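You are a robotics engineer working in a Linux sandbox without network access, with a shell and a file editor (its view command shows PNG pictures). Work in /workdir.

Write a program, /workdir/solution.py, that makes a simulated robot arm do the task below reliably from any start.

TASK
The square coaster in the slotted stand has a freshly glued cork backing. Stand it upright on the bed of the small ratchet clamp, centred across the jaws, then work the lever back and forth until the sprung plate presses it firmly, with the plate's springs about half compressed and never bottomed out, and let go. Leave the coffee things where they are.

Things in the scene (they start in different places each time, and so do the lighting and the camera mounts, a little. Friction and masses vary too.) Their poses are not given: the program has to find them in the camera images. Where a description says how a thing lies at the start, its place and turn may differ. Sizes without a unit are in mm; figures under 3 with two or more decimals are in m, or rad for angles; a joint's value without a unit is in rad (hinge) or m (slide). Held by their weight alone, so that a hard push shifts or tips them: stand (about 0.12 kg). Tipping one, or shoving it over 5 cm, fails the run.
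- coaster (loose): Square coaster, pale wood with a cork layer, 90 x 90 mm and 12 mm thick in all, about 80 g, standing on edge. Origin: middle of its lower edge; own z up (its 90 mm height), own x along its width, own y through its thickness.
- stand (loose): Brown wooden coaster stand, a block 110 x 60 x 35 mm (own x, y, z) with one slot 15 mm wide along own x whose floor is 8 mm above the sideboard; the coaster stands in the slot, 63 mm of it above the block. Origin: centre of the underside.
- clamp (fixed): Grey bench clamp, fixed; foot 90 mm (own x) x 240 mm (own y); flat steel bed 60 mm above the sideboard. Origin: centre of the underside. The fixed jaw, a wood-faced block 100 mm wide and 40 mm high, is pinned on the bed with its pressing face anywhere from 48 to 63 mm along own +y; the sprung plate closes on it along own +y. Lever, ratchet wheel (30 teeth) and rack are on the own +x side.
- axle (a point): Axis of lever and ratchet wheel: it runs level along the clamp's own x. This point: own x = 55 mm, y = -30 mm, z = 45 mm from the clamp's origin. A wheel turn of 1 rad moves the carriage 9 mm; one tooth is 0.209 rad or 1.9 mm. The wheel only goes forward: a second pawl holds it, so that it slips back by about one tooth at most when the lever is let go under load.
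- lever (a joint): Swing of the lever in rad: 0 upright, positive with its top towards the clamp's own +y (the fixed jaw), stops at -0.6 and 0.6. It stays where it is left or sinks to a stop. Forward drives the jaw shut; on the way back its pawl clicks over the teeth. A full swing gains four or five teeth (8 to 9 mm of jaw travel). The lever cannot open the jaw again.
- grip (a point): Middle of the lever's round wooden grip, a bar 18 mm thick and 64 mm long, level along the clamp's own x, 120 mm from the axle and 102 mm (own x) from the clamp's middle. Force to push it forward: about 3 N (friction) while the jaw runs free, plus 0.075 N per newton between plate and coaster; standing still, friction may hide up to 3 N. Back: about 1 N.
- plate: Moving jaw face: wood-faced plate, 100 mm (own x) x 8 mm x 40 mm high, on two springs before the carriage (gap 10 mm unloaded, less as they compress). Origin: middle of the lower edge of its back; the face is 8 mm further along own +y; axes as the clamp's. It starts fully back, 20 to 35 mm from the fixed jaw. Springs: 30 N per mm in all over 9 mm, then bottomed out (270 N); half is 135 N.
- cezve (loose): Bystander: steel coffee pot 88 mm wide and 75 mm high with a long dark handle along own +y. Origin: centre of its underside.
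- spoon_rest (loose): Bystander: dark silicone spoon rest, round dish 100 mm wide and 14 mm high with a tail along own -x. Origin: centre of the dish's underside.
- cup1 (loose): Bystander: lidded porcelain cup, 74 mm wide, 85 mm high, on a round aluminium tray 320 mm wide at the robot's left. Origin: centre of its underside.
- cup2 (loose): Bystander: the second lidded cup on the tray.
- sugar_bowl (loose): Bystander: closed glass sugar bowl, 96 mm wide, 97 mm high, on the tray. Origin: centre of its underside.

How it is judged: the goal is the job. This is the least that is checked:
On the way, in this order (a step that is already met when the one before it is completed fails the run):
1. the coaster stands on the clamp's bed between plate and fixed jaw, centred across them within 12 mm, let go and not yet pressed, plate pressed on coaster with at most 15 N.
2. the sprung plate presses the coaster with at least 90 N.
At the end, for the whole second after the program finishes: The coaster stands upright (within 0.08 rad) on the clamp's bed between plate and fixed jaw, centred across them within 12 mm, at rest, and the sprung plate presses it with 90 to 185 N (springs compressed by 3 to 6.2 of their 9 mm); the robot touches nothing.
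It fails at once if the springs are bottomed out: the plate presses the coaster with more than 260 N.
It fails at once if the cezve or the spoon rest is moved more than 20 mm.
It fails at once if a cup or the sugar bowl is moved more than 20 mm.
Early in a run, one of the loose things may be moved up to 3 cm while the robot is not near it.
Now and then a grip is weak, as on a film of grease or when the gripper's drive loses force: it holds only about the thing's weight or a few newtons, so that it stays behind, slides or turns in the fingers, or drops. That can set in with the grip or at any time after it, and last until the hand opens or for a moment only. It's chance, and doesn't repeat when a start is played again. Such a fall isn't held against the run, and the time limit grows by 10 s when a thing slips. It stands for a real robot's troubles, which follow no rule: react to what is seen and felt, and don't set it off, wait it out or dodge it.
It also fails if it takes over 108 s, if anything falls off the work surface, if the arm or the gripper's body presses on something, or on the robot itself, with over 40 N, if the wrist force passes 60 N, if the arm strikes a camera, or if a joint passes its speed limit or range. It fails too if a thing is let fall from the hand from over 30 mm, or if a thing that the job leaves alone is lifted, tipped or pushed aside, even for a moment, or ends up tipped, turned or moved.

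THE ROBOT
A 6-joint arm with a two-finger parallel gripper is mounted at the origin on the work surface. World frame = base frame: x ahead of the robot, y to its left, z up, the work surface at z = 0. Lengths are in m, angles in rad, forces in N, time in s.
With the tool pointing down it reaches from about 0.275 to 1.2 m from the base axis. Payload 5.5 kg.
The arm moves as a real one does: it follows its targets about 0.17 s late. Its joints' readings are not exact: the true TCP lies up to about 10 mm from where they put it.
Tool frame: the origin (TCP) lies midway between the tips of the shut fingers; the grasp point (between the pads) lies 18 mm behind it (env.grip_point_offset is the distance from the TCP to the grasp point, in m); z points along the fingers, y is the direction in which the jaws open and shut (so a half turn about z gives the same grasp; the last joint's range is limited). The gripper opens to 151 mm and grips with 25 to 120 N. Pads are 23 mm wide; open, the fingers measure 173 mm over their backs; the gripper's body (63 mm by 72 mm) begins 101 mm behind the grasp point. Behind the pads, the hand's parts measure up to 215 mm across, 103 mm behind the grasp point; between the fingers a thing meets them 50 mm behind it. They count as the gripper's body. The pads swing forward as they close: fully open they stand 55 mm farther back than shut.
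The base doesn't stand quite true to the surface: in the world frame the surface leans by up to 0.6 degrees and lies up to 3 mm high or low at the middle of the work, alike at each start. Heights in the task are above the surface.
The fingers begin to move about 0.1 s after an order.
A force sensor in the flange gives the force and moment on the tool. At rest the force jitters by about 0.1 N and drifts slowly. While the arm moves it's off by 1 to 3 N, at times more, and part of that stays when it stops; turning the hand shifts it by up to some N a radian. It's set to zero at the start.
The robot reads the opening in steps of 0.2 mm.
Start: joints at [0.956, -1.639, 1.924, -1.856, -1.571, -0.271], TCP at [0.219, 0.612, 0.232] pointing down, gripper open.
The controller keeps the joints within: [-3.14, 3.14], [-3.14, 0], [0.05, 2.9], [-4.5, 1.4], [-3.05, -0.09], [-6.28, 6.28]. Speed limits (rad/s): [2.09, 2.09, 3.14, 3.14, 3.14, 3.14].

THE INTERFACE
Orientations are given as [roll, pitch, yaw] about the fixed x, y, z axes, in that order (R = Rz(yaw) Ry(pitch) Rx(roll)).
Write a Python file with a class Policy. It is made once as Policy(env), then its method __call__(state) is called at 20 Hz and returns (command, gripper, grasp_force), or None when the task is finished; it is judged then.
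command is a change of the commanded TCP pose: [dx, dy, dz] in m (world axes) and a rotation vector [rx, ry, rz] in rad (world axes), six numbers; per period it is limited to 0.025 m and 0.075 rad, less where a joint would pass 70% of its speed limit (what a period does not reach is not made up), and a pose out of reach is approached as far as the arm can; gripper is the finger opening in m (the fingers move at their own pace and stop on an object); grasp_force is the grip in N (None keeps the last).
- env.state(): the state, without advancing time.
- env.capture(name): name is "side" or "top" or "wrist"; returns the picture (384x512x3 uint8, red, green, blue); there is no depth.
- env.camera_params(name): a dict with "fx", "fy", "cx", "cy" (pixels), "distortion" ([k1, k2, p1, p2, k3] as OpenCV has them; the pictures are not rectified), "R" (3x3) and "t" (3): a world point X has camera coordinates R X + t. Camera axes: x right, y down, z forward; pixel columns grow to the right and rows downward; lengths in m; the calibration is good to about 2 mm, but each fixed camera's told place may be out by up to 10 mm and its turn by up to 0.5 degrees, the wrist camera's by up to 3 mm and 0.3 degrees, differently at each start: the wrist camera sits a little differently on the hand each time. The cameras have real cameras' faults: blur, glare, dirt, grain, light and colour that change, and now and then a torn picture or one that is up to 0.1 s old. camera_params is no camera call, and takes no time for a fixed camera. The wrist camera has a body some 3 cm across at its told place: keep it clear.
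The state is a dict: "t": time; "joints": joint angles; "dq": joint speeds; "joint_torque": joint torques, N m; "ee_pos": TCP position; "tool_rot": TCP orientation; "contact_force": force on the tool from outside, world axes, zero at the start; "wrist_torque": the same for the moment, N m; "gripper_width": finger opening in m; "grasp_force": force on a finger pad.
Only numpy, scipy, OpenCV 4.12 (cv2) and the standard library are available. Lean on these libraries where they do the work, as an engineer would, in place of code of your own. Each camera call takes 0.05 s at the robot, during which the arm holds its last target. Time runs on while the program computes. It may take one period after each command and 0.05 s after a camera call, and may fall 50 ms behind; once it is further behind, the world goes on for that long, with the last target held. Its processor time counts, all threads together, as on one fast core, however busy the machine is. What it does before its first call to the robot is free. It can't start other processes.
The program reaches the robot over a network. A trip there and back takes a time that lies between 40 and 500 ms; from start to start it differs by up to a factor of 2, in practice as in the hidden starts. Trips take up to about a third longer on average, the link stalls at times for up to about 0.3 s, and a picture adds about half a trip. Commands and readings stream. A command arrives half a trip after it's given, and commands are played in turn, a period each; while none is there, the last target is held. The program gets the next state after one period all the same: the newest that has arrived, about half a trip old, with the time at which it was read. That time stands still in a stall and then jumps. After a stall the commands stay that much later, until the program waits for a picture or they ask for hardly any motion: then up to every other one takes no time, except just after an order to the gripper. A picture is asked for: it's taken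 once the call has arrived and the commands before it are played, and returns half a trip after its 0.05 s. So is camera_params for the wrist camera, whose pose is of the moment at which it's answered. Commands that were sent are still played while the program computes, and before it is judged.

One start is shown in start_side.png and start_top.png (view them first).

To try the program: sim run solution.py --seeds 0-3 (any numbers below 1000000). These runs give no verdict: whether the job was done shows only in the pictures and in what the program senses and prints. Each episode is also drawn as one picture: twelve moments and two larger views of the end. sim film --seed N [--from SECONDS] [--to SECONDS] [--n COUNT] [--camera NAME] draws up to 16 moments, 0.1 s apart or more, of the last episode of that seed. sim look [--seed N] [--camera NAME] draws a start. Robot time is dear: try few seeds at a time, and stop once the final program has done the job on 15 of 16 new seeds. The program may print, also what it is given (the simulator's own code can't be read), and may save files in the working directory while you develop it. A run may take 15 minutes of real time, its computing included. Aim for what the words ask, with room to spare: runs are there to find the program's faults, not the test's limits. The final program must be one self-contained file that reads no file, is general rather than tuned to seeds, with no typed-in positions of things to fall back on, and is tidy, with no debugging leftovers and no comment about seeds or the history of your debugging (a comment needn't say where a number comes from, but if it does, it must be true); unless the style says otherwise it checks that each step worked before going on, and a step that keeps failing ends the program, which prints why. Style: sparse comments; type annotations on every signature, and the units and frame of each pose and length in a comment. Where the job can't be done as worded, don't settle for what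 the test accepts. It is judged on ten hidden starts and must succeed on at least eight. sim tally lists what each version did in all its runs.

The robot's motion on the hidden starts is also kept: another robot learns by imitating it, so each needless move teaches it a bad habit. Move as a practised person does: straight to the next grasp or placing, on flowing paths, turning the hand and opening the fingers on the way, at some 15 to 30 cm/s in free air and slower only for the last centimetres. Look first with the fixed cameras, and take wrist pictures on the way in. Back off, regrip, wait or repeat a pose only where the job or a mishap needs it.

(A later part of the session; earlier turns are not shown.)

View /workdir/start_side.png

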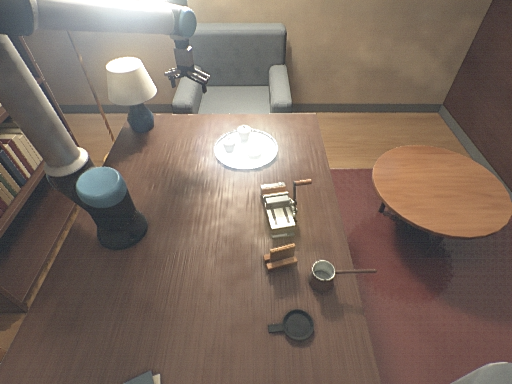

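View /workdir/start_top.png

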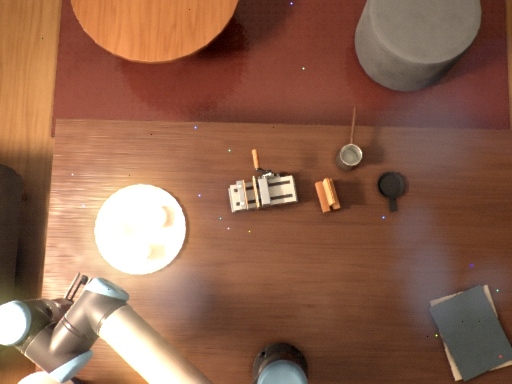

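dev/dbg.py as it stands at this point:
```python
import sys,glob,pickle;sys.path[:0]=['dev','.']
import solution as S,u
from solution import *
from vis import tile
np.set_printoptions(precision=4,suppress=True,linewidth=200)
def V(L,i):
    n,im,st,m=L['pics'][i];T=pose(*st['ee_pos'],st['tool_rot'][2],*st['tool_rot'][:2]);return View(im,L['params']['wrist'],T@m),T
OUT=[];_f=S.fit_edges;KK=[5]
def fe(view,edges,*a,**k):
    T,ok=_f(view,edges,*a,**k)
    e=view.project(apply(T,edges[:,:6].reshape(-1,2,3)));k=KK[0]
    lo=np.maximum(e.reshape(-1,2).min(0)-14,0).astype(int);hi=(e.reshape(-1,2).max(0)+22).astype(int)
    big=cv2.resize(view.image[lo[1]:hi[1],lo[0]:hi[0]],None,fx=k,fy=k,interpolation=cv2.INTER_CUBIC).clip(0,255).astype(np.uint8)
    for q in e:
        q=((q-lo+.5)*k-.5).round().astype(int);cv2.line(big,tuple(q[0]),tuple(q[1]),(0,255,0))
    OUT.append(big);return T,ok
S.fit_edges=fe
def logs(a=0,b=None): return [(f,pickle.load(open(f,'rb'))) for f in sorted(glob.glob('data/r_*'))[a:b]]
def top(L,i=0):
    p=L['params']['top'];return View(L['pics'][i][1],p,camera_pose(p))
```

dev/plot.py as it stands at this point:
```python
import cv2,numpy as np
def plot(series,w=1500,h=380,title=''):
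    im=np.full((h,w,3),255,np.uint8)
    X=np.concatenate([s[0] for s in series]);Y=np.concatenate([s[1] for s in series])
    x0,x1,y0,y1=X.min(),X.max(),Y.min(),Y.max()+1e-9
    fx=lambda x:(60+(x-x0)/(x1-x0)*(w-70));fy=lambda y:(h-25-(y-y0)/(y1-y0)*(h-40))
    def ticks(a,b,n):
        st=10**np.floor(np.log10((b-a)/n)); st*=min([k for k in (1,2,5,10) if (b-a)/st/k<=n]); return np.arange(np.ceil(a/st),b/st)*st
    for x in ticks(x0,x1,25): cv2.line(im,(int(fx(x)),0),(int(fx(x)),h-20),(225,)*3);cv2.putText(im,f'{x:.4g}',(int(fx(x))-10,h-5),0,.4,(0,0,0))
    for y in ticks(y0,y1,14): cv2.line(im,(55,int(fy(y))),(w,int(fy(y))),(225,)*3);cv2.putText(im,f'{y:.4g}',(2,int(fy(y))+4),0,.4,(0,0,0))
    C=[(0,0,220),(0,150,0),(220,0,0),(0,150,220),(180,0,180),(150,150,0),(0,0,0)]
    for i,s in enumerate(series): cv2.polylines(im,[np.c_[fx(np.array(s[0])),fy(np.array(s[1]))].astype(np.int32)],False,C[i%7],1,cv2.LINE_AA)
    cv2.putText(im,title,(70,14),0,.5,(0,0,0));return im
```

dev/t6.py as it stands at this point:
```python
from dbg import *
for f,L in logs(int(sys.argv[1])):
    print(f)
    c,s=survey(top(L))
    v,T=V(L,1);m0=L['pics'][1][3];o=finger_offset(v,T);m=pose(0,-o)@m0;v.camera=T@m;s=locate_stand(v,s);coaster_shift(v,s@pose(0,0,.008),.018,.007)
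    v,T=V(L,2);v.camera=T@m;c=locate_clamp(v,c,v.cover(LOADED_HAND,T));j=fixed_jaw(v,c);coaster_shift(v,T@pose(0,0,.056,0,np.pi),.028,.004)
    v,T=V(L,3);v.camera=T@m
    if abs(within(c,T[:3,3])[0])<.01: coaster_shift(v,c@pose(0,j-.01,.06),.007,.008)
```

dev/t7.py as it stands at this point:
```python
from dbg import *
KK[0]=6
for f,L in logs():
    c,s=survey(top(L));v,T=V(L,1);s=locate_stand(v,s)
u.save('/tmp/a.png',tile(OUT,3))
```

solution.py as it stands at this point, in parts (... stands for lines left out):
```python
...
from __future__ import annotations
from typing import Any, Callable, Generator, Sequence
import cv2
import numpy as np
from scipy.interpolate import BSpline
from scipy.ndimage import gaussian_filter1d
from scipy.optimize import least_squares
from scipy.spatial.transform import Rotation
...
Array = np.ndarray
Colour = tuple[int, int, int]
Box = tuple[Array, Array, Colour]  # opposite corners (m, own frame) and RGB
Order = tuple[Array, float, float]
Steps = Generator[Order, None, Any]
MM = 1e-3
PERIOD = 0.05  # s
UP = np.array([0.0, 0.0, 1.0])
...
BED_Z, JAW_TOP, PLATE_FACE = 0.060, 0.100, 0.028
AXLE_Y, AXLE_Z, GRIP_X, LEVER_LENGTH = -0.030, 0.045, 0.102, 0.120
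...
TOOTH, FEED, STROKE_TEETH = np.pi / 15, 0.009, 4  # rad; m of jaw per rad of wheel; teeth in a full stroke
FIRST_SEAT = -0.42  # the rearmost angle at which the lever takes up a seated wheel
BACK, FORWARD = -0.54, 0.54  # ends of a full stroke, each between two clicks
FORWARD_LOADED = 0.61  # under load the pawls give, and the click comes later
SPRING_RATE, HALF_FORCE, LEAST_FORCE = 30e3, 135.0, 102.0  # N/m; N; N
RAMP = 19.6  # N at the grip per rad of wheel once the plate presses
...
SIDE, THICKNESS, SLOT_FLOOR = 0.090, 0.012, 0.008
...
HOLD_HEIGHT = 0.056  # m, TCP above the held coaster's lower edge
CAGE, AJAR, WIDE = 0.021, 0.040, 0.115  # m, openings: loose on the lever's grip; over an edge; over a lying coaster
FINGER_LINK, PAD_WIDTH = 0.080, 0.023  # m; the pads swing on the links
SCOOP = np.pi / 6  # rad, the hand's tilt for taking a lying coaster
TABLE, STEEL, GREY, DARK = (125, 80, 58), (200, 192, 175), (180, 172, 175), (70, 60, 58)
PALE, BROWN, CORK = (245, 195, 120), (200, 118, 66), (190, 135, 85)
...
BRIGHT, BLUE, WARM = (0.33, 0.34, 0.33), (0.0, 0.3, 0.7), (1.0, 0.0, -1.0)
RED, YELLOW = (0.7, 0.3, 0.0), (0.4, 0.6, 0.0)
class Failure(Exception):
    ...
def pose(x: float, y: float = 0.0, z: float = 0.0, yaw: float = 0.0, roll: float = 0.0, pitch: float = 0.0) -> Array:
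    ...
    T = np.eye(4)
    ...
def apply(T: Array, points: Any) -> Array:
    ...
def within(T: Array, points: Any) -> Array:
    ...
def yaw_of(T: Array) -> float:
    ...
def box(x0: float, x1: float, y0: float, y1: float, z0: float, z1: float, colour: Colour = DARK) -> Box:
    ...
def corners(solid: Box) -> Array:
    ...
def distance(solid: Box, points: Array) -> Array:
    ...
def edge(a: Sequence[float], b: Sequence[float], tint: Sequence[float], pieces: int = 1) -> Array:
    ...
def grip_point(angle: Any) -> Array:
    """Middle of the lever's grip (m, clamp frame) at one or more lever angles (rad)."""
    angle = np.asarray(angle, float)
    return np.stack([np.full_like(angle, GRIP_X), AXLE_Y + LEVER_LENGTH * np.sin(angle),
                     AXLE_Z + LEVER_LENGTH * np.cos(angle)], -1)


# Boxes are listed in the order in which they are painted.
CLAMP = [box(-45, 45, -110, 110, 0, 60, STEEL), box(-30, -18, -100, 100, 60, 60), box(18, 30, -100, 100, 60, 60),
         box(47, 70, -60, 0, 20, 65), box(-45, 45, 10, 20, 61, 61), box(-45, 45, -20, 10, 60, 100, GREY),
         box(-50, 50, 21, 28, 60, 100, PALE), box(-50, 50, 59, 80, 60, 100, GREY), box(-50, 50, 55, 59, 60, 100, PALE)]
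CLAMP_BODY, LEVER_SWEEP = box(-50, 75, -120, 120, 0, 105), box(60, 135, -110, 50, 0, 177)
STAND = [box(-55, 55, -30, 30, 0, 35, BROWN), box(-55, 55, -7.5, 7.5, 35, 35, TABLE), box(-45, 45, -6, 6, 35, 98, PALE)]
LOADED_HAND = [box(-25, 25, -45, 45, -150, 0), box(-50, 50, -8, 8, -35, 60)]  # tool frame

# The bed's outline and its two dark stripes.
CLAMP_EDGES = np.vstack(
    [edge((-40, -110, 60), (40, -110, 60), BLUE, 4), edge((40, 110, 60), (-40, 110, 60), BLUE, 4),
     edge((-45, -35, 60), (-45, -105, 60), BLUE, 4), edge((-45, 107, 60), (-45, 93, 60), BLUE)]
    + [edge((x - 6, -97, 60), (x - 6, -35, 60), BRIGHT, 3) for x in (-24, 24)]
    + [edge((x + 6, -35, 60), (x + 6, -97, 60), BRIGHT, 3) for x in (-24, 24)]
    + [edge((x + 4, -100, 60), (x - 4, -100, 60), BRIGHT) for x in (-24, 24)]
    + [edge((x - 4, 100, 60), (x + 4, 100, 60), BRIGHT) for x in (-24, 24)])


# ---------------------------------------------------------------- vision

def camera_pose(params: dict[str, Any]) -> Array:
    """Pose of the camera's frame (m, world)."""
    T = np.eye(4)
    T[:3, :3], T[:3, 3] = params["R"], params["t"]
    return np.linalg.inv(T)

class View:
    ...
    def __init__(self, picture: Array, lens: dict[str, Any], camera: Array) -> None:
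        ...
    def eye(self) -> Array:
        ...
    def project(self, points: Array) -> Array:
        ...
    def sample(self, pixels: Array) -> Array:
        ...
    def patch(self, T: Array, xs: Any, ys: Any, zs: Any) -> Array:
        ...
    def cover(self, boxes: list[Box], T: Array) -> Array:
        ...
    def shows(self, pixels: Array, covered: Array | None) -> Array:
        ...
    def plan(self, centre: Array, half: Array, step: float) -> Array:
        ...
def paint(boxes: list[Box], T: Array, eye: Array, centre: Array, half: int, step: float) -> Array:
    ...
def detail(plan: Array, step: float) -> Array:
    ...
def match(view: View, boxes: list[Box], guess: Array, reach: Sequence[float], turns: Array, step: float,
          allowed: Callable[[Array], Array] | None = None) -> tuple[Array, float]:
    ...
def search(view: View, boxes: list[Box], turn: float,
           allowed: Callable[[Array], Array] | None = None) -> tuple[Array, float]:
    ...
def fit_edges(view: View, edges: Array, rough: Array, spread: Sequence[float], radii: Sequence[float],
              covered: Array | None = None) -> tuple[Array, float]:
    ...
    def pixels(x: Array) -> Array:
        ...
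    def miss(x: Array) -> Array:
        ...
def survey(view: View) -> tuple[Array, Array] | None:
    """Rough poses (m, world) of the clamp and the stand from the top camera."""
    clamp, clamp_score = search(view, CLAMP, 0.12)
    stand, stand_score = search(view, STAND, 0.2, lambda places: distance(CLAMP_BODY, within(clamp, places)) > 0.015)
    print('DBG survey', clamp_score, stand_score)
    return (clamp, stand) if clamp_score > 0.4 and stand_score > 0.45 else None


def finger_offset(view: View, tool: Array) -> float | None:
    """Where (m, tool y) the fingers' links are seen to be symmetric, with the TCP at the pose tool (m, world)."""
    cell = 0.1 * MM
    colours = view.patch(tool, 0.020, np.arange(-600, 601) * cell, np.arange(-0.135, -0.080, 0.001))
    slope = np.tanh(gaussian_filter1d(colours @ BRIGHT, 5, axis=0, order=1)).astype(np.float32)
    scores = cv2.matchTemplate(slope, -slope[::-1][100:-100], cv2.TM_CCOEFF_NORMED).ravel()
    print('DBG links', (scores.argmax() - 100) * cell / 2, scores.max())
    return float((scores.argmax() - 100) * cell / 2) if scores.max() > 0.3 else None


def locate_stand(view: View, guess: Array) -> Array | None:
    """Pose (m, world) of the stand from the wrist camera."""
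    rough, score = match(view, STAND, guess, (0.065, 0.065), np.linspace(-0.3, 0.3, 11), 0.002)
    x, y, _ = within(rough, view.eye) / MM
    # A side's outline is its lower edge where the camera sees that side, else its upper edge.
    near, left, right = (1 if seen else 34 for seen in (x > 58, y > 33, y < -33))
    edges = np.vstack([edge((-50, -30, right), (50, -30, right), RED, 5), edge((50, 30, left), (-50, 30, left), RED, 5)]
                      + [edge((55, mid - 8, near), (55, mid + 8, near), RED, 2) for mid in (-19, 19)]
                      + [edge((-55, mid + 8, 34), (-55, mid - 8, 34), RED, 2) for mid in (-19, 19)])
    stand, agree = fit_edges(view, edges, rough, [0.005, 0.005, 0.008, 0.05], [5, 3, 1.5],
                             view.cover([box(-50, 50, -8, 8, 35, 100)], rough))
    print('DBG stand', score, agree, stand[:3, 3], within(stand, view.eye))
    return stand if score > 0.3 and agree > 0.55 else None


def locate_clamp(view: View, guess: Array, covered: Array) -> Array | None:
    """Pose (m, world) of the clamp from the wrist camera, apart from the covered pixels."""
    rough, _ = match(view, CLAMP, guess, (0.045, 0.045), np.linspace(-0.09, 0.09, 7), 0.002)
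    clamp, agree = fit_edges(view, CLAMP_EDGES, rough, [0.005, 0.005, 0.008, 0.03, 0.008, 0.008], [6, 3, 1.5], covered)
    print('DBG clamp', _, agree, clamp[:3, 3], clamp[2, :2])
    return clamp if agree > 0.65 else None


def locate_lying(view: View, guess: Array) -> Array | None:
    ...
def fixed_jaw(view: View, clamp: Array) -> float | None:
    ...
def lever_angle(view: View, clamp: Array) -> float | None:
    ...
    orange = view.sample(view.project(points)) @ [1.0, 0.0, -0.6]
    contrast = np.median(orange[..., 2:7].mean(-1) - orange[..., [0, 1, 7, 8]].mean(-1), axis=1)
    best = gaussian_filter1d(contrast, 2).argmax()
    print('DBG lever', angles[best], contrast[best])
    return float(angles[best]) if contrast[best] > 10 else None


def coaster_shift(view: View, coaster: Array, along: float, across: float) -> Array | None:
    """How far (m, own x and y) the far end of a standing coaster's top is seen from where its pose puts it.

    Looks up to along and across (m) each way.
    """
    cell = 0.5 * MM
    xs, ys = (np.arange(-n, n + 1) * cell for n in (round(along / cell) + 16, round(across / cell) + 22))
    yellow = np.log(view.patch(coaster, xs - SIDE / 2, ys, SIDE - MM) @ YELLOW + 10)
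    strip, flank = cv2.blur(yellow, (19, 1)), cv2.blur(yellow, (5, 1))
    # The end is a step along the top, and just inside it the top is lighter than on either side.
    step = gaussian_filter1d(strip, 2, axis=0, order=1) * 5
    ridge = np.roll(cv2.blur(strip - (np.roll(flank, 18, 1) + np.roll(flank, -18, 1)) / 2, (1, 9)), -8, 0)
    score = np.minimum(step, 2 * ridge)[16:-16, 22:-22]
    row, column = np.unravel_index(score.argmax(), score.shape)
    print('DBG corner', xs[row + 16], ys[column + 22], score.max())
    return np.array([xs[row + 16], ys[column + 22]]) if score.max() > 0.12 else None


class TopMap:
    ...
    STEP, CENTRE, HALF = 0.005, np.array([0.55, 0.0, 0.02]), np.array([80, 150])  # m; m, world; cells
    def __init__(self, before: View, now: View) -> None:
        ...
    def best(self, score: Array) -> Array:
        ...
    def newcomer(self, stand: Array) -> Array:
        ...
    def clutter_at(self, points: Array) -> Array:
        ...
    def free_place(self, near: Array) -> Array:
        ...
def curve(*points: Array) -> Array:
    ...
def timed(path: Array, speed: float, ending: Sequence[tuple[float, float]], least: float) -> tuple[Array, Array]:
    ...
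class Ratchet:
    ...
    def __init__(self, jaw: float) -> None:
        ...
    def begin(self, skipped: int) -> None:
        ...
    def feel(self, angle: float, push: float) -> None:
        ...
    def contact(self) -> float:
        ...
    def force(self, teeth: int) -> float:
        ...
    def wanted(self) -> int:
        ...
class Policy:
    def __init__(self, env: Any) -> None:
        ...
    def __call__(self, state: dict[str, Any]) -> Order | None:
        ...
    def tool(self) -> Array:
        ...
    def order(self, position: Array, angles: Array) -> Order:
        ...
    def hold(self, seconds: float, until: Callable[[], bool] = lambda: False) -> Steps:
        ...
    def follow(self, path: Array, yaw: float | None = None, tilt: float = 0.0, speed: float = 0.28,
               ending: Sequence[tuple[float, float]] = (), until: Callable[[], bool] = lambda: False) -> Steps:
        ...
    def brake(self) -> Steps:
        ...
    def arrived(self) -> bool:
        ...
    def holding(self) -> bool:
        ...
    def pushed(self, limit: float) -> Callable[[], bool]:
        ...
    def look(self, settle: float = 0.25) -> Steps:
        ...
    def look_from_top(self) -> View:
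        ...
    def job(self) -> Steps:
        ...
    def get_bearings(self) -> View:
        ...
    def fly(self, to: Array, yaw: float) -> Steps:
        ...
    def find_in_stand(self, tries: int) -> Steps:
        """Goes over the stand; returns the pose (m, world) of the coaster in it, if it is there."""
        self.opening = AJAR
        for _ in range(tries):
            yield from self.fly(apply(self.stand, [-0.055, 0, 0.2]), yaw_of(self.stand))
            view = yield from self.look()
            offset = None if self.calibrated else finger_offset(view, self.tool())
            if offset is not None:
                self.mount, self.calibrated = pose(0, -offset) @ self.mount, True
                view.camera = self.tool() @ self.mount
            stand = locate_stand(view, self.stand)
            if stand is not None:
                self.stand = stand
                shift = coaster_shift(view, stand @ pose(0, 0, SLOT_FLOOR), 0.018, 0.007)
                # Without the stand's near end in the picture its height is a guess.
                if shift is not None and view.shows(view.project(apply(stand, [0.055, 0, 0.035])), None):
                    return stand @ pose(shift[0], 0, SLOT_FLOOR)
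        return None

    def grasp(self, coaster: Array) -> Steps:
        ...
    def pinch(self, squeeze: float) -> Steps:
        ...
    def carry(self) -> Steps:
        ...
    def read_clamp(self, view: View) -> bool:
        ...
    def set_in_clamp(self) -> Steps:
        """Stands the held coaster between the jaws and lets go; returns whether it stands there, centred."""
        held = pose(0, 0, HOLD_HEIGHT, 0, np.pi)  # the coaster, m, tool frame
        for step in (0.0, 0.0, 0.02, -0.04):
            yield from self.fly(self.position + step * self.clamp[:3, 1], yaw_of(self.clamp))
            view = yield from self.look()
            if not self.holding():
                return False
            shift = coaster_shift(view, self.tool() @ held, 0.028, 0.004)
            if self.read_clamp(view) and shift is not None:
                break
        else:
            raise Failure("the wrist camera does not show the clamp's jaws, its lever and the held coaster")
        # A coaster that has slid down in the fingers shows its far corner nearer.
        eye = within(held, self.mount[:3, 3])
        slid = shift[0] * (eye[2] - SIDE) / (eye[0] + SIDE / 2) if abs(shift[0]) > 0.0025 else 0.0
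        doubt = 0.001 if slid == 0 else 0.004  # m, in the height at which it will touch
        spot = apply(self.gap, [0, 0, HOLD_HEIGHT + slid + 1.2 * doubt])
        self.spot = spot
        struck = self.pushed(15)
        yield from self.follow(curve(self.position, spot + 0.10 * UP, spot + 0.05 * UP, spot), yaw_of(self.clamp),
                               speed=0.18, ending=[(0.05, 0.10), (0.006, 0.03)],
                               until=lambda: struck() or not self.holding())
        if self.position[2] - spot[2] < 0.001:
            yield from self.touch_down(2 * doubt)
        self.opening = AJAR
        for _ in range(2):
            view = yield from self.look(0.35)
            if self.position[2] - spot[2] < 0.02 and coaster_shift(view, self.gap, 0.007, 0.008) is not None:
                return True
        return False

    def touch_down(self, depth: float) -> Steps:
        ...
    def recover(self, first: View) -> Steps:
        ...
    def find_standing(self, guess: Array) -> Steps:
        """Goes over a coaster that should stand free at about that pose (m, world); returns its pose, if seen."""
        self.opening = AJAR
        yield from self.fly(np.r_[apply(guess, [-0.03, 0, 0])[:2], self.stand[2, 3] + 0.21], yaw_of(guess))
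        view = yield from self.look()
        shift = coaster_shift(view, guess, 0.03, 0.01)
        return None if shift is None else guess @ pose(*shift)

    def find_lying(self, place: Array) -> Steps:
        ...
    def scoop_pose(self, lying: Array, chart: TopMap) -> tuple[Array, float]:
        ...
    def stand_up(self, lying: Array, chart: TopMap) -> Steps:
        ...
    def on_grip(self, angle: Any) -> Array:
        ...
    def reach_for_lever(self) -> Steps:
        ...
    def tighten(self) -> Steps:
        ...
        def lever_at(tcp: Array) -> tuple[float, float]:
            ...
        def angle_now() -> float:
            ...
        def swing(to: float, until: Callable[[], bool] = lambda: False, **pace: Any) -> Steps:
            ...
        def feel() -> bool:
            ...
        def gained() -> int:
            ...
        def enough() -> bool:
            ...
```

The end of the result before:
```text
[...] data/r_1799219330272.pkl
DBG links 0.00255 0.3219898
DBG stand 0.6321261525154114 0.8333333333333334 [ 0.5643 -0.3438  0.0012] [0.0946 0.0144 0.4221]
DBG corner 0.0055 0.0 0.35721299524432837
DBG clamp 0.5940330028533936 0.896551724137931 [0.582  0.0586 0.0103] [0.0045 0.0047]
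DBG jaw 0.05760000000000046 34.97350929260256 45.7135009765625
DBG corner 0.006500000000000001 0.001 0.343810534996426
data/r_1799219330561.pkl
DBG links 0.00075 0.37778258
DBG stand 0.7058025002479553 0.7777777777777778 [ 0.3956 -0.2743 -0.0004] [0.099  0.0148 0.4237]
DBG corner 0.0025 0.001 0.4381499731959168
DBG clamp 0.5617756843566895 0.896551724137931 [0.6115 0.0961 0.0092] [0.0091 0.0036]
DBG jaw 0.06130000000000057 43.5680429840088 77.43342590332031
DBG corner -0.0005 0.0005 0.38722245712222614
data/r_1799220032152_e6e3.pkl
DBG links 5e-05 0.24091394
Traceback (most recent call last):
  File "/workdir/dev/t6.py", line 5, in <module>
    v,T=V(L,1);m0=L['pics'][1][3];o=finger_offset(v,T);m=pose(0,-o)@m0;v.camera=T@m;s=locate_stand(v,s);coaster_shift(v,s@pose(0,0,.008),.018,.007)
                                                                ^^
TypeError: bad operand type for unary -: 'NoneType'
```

```bash
cd /workdir; cat > dev/t9.py <<'E'
from dbg import *
from plot import plot
rows=[]
for f,L in logs():
    v,T=V(L,1);ys=np.arange(-600,601)*1e-4
    col=v.patch(T,.02,ys,np.arange(-.150,-.06,.0005)).transpose(1,0,2)[::-1]
    rows.append(cv2.resize(col.astype(np.uint8),(600,300)))
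u.save('/tmp/a.png',tile(rows,3))
E
python3 dev/t9.py
```

View /tmp/a.png

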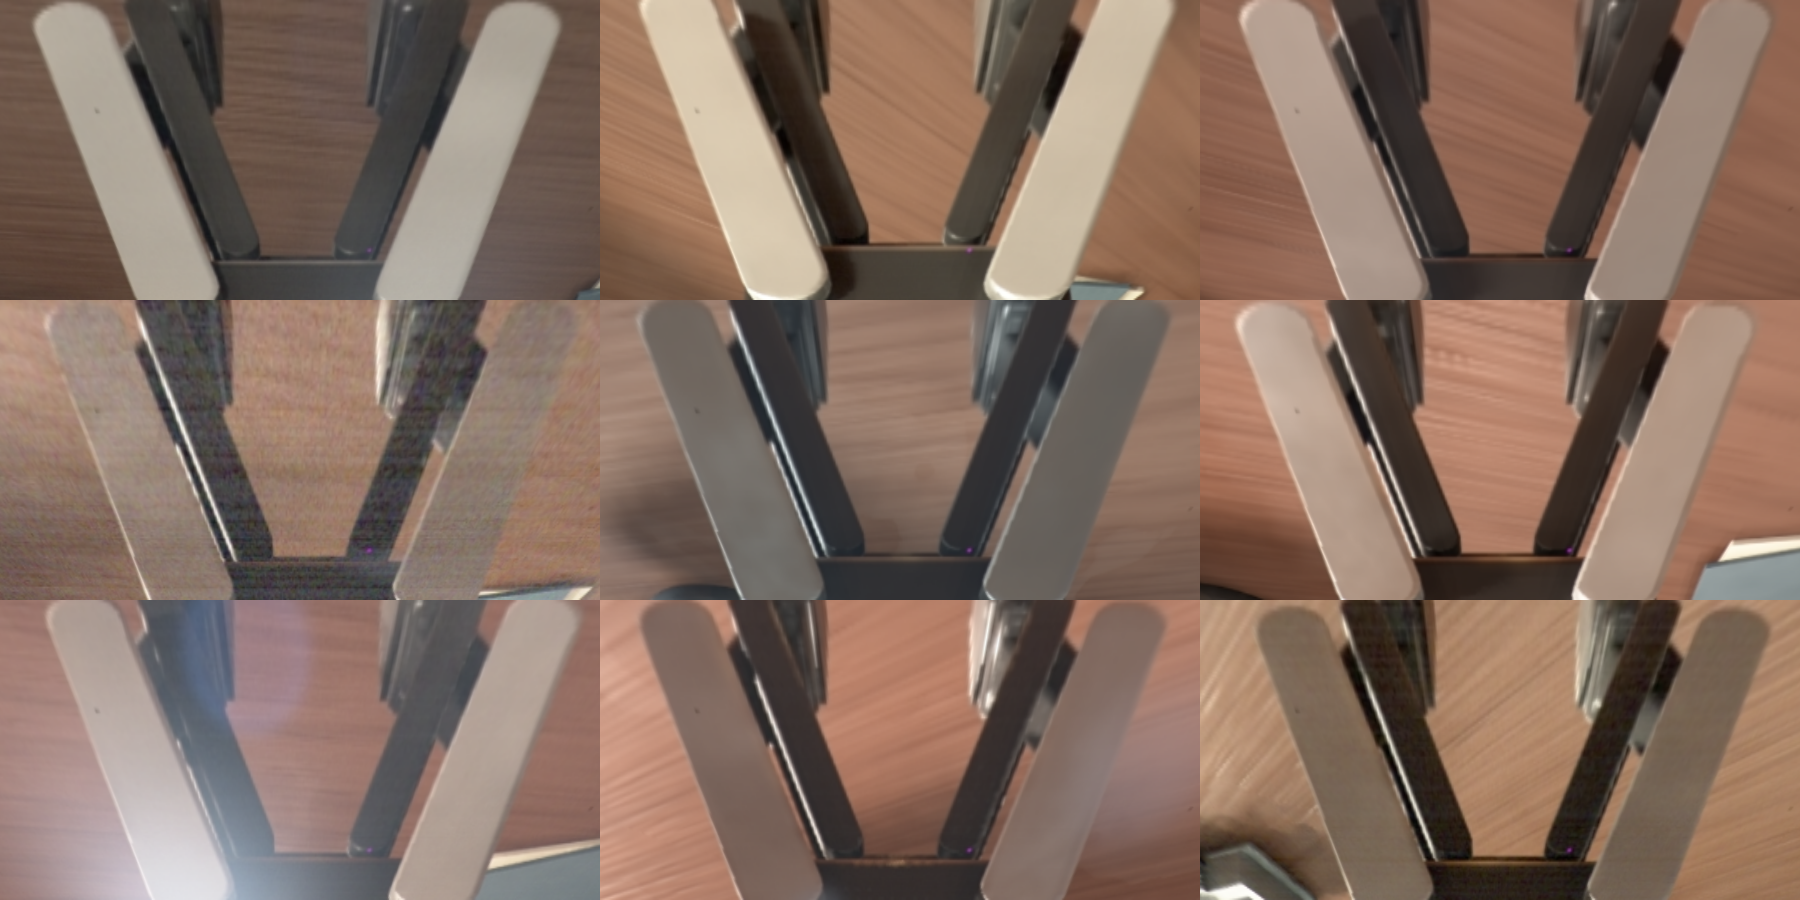

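```bash
cd /workdir; cat > dev/ed.py <<'E'
s=open('/workdir/solution.py').read()
def rep(a,b):
    global s
    assert s.count(a)>=1,a
    s=s.replace(a,b)
def between(a,b,new):
    global s
    i=s.index(a);j=s.index(b,i) if b else len(s)
    s=s[:i]+new+s[j:]
def done(): open('/workdir/solution.py','w').write(s)
E
python3 - <<'E'
import sys;sys.path.insert(0,'dev')
from ed import *
between("def finger_offset(","def locate_clamp(",'''def finger_offset(view: View, tool: Array) -> float | None:
    """How far (m, tool y) the fingers are seen from where the TCP's pose (m, world) puts them."""
    seen, agree = fit_edges(view, LINK_EDGES, tool, [1e-6, 0.004, 0.005], [11, 4, 2])
    print('DBG links', within(tool, seen[:3, 3]), agree)
    return float(within(tool, seen[:3, 3])[1]) if agree > 0.7 else None


def locate_stand(view: View, guess: Array) -> Array | None:
    """Pose (m, world) of the stand from the wrist camera; exact only as seen from straight above it."""
    rough, score = match(view, STAND, guess, (0.065, 0.065), np.linspace(-0.3, 0.3, 11), 0.002)
    stand, agree = fit_edges(view, STAND_EDGES, rough, [0.005, 0.005, 0.008, 0.05], [5, 3, 1.5],
                             view.cover([box(-50, 50, -8, 8, 35, 100)], rough))
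    print('DBG stand', score, agree, stand[:3, 3], within(stand, view.eye))
    return stand if score > 0.3 and agree > 0.5 else None


''')
rep('''BRIGHT) for x in (-24, 24)])


# ---''','''BRIGHT) for x in (-24, 24)])
# The outline of the stand's top.
STAND_EDGES = np.vstack(
    [edge((-50, -30, 34), (50, -30, 34), RED, 5), edge((50, 30, 34), (-50, 30, 34), RED, 5)]
    + [edge((55, y - 8, 34), (55, y + 8, 34), RED, 2) for y in (-19, 19)]
    + [edge((-55, y + 8, 34), (-55, y - 8, 34), RED, 2) for y in (-19, 19)])
# The insides of the fingers' dark links at the opening AJAR, tool frame.
LINK_EDGES = np.vstack([edge((20, 9.2, -126), (20, 15.1, -104), RED, 4), edge((20, -15.1, -104), (20, -9.2, -126), RED, 4)])


# ---''')
rep("along: float, across: float) -> Array | None:","along: tuple[float, float], across: float) -> Array | None:")
rep("Looks up to along and across (m) each way.","Looks at shifts in the range along (m, own x) and up to across (m, own y) each way.")
rep("    xs, ys = (np.arange(-n, n + 1) * cell for n in (round(along / cell) + 16, round(across / cell) + 22))\n","""    xs = np.arange(round(along[0] / cell) - 16, round(along[1] / cell) + 17) * cell
    ys = np.arange(-round(across / cell) - 22, round(across / cell) + 23) * cell
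""")
rep("0.018, 0.007)","(-0.02, 0.02), 0.007)");rep("held, 0.028, 0.004)","held, (-0.012, 0.028), 0.005)");rep("self.gap, 0.007, 0.008)","self.gap, (-0.007, 0.007), 0.008)");rep("guess, 0.03, 0.01)","guess, (-0.03, 0.03), 0.01)")
between("                # Without the stand's near end","                    return stand @",'''                x, y, _ = within(stand, view.eye)
                if shift is not None and (not retries or (0.012 < x < 0.066 and abs(y) < 0.038)):
''')
rep("        for _ in range(tries):\n","        for retries in reversed(range(tries)):\n")
rep("[0, 0, HOLD_HEIGHT + slid + 1.2 * doubt]","[0, -shift[1], HOLD_HEIGHT + slid + 1.2 * doubt]")
done()
E
sed -i 's/,.018,.007)/,(-.02,.02),.007)/; s/,.028,.004)/,(-.012,.028),.005)/; s/,.007,.008)/,(-.007,.007),.008)/' dev/t6.py; python3 dev/t6.py 0 | grep -v survey
```

```text
data/r_1799219113714.pkl
DBG links [ 0.     -0.0006  0.0007] 1.0
DBG stand 0.7427588105201721 0.9444444444444444 [ 0.5543 -0.2001  0.0105] [0.0843 0.0265 0.4129]
DBG corner -0.0035 0.002 0.5779773759908432
DBG clamp 0.5397343635559082 1.0 [0.5896 0.1799 0.009 ] [0.0076 0.0015]
DBG jaw 0.05370000000000035 18.326581802368167 75.32455444335938
DBG corner -0.003 0.0 0.5054915584785865
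data/r_1799219305175.pkl
DBG links [0.     0.0014 0.0044] 1.0
DBG stand 0.662912130355835 0.9444444444444444 [ 0.4887 -0.3336  0.008 ] [0.0861 0.0295 0.4154]
DBG corner 0.007 0.0005 0.49868335482914977
DBG clamp 0.602413535118103 0.896551724137931 [0.6371 0.0619 0.006 ] [0.0044 0.0057]
DBG jaw 0.05390000000000036 55.14934638977053 65.58366394042969
DBG corner 0.0085 0.0005 0.35875356909213957
data/r_1799219305306.pkl
DBG links [0.     0.0014 0.0009] 1.0
DBG stand 0.6638160943984985 0.9444444444444444 [ 0.5993 -0.3593  0.0025] [0.0948 0.0103 0.4209]
DBG corner 0.0035 0.0005 0.3965035728207572
DBG clamp 0.5849751830101013 0.896551724137931 [0.4583 0.0585 0.0087] [0.0079 0.0051]
DBG jaw 0.05510000000000039 48.56767715454103 72.60601806640625
DBG corner 0.0035 0.0005 0.41666382107885563
data/r_1799219330272.pkl
DBG links [ 0.      0.0022 -0.0001] 1.0
DBG stand 0.6366915702819824 0.8333333333333334 [ 0.5663 -0.3436  0.0054] [0.0927 0.014  0.4179]
DBG corner 0.0055 0.0 0.3625122751696418
DBG clamp 0.592296302318573 0.896551724137931 [0.582  0.0583 0.0103] [0.0045 0.0048]
DBG jaw 0.05760000000000046 34.95559913635256 45.72377014160156
DBG corner 0.006500000000000001 0.0005 0.346951015525475
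data/r_1799219330561.pkl
DBG links [0.     0.0005 0.0011] 1.0
DBG stand 0.7057911157608032 0.9444444444444444 [ 0.3992 -0.2749  0.0022] [0.0953 0.0145 0.4211]
DBG corner 0.0 0.001 0.4350958892377918
DBG clamp 0.5638357996940613 0.896551724137931 [0.6115 0.0959 0.0092] [0.0092 0.0035]
DBG jaw 0.06130000000000057 43.68509284973145 77.40045166015625
DBG corner -0.0005 0.0005 0.386386322326665
data/r_1799220032152_e6e3.pkl
DBG links [ 0.     -0.0005  0.0017] 1.0
DBG stand 0.6452299952507019 0.8888888888888888 [ 0.541  -0.2619  0.0044] [0.0373 0.0188 0.419 ]
DBG corner 0.005 0.0 0.40504657744142447
DBG clamp 0.55030357837677 0.9655172413793104 [ 0.576  -0.0318  0.007 ] [0.004  0.0027]
DBG jaw 0.05010000000000025 54.603725738525384 43.23384094238281
DBG corner 0.001 0.0005 0.3862649739436785
DBG corner 0.002 -0.0035 0.3932057965288263
data/r_1799220032154_2b10.pkl
DBG links [0.     0.0024 0.0014] 1.0
DBG stand 0.7395210266113281 0.9444444444444444 [ 0.5841 -0.3443  0.006 ] [0.0476 0.0172 0.4174]
DBG corner 0.0075 0.0 0.6122270052998867
DBG clamp 0.5672812461853027 0.8620689655172413 [0.5638 0.0908 0.009 ] [ 0.0048 -0.0008]
DBG jaw 0.061800000000000584 46.245485229492175 62.00639343261719
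DBG corner 0.0005 0.0005 0.2838513424914583
DBG corner 0.001 0.0 0.2726366554386014
data/r_1799220032249_5a2a.pkl
DBG links [0.     0.0003 0.0008] 1.0
DBG stand 0.6696797609329224 0.9444444444444444 [ 0.4925 -0.228   0.0058] [0.039  0.0073 0.4176]
DBG corner 0.005 -0.0015 0.37183592855875247
DBG clamp 0.6034164428710938 0.896551724137931 [0.4886 0.0831 0.0089] [0.0045 0.0022]
DBG jaw 0.054500000000000375 54.360635910034205 32.750396728515625
DBG corner 0.0015 0.0 0.3889480633082973
DBG corner 0.0005 0.0 0.32954876016847684
data/r_1799220032353_4757.pkl
DBG links [0.     0.002  0.0006] 1.0
DBG stand 0.616306483745575 1.0 [ 0.5518 -0.305   0.0037] [0.0222 0.0053 0.4196]
DBG corner -0.006 0.0005 0.3738168631903121
DBG clamp 0.4645642340183258 0.896551724137931 [0.4026 0.2094 0.0079] [0.0089 0.0032]
DBG jaw 0.06200000000000059 30.842816543579104 76.80851745605469
DBG corner -0.001 0.0 0.5466100101145297
DBG corner 0.0 0.0 0.5145724240833865
```

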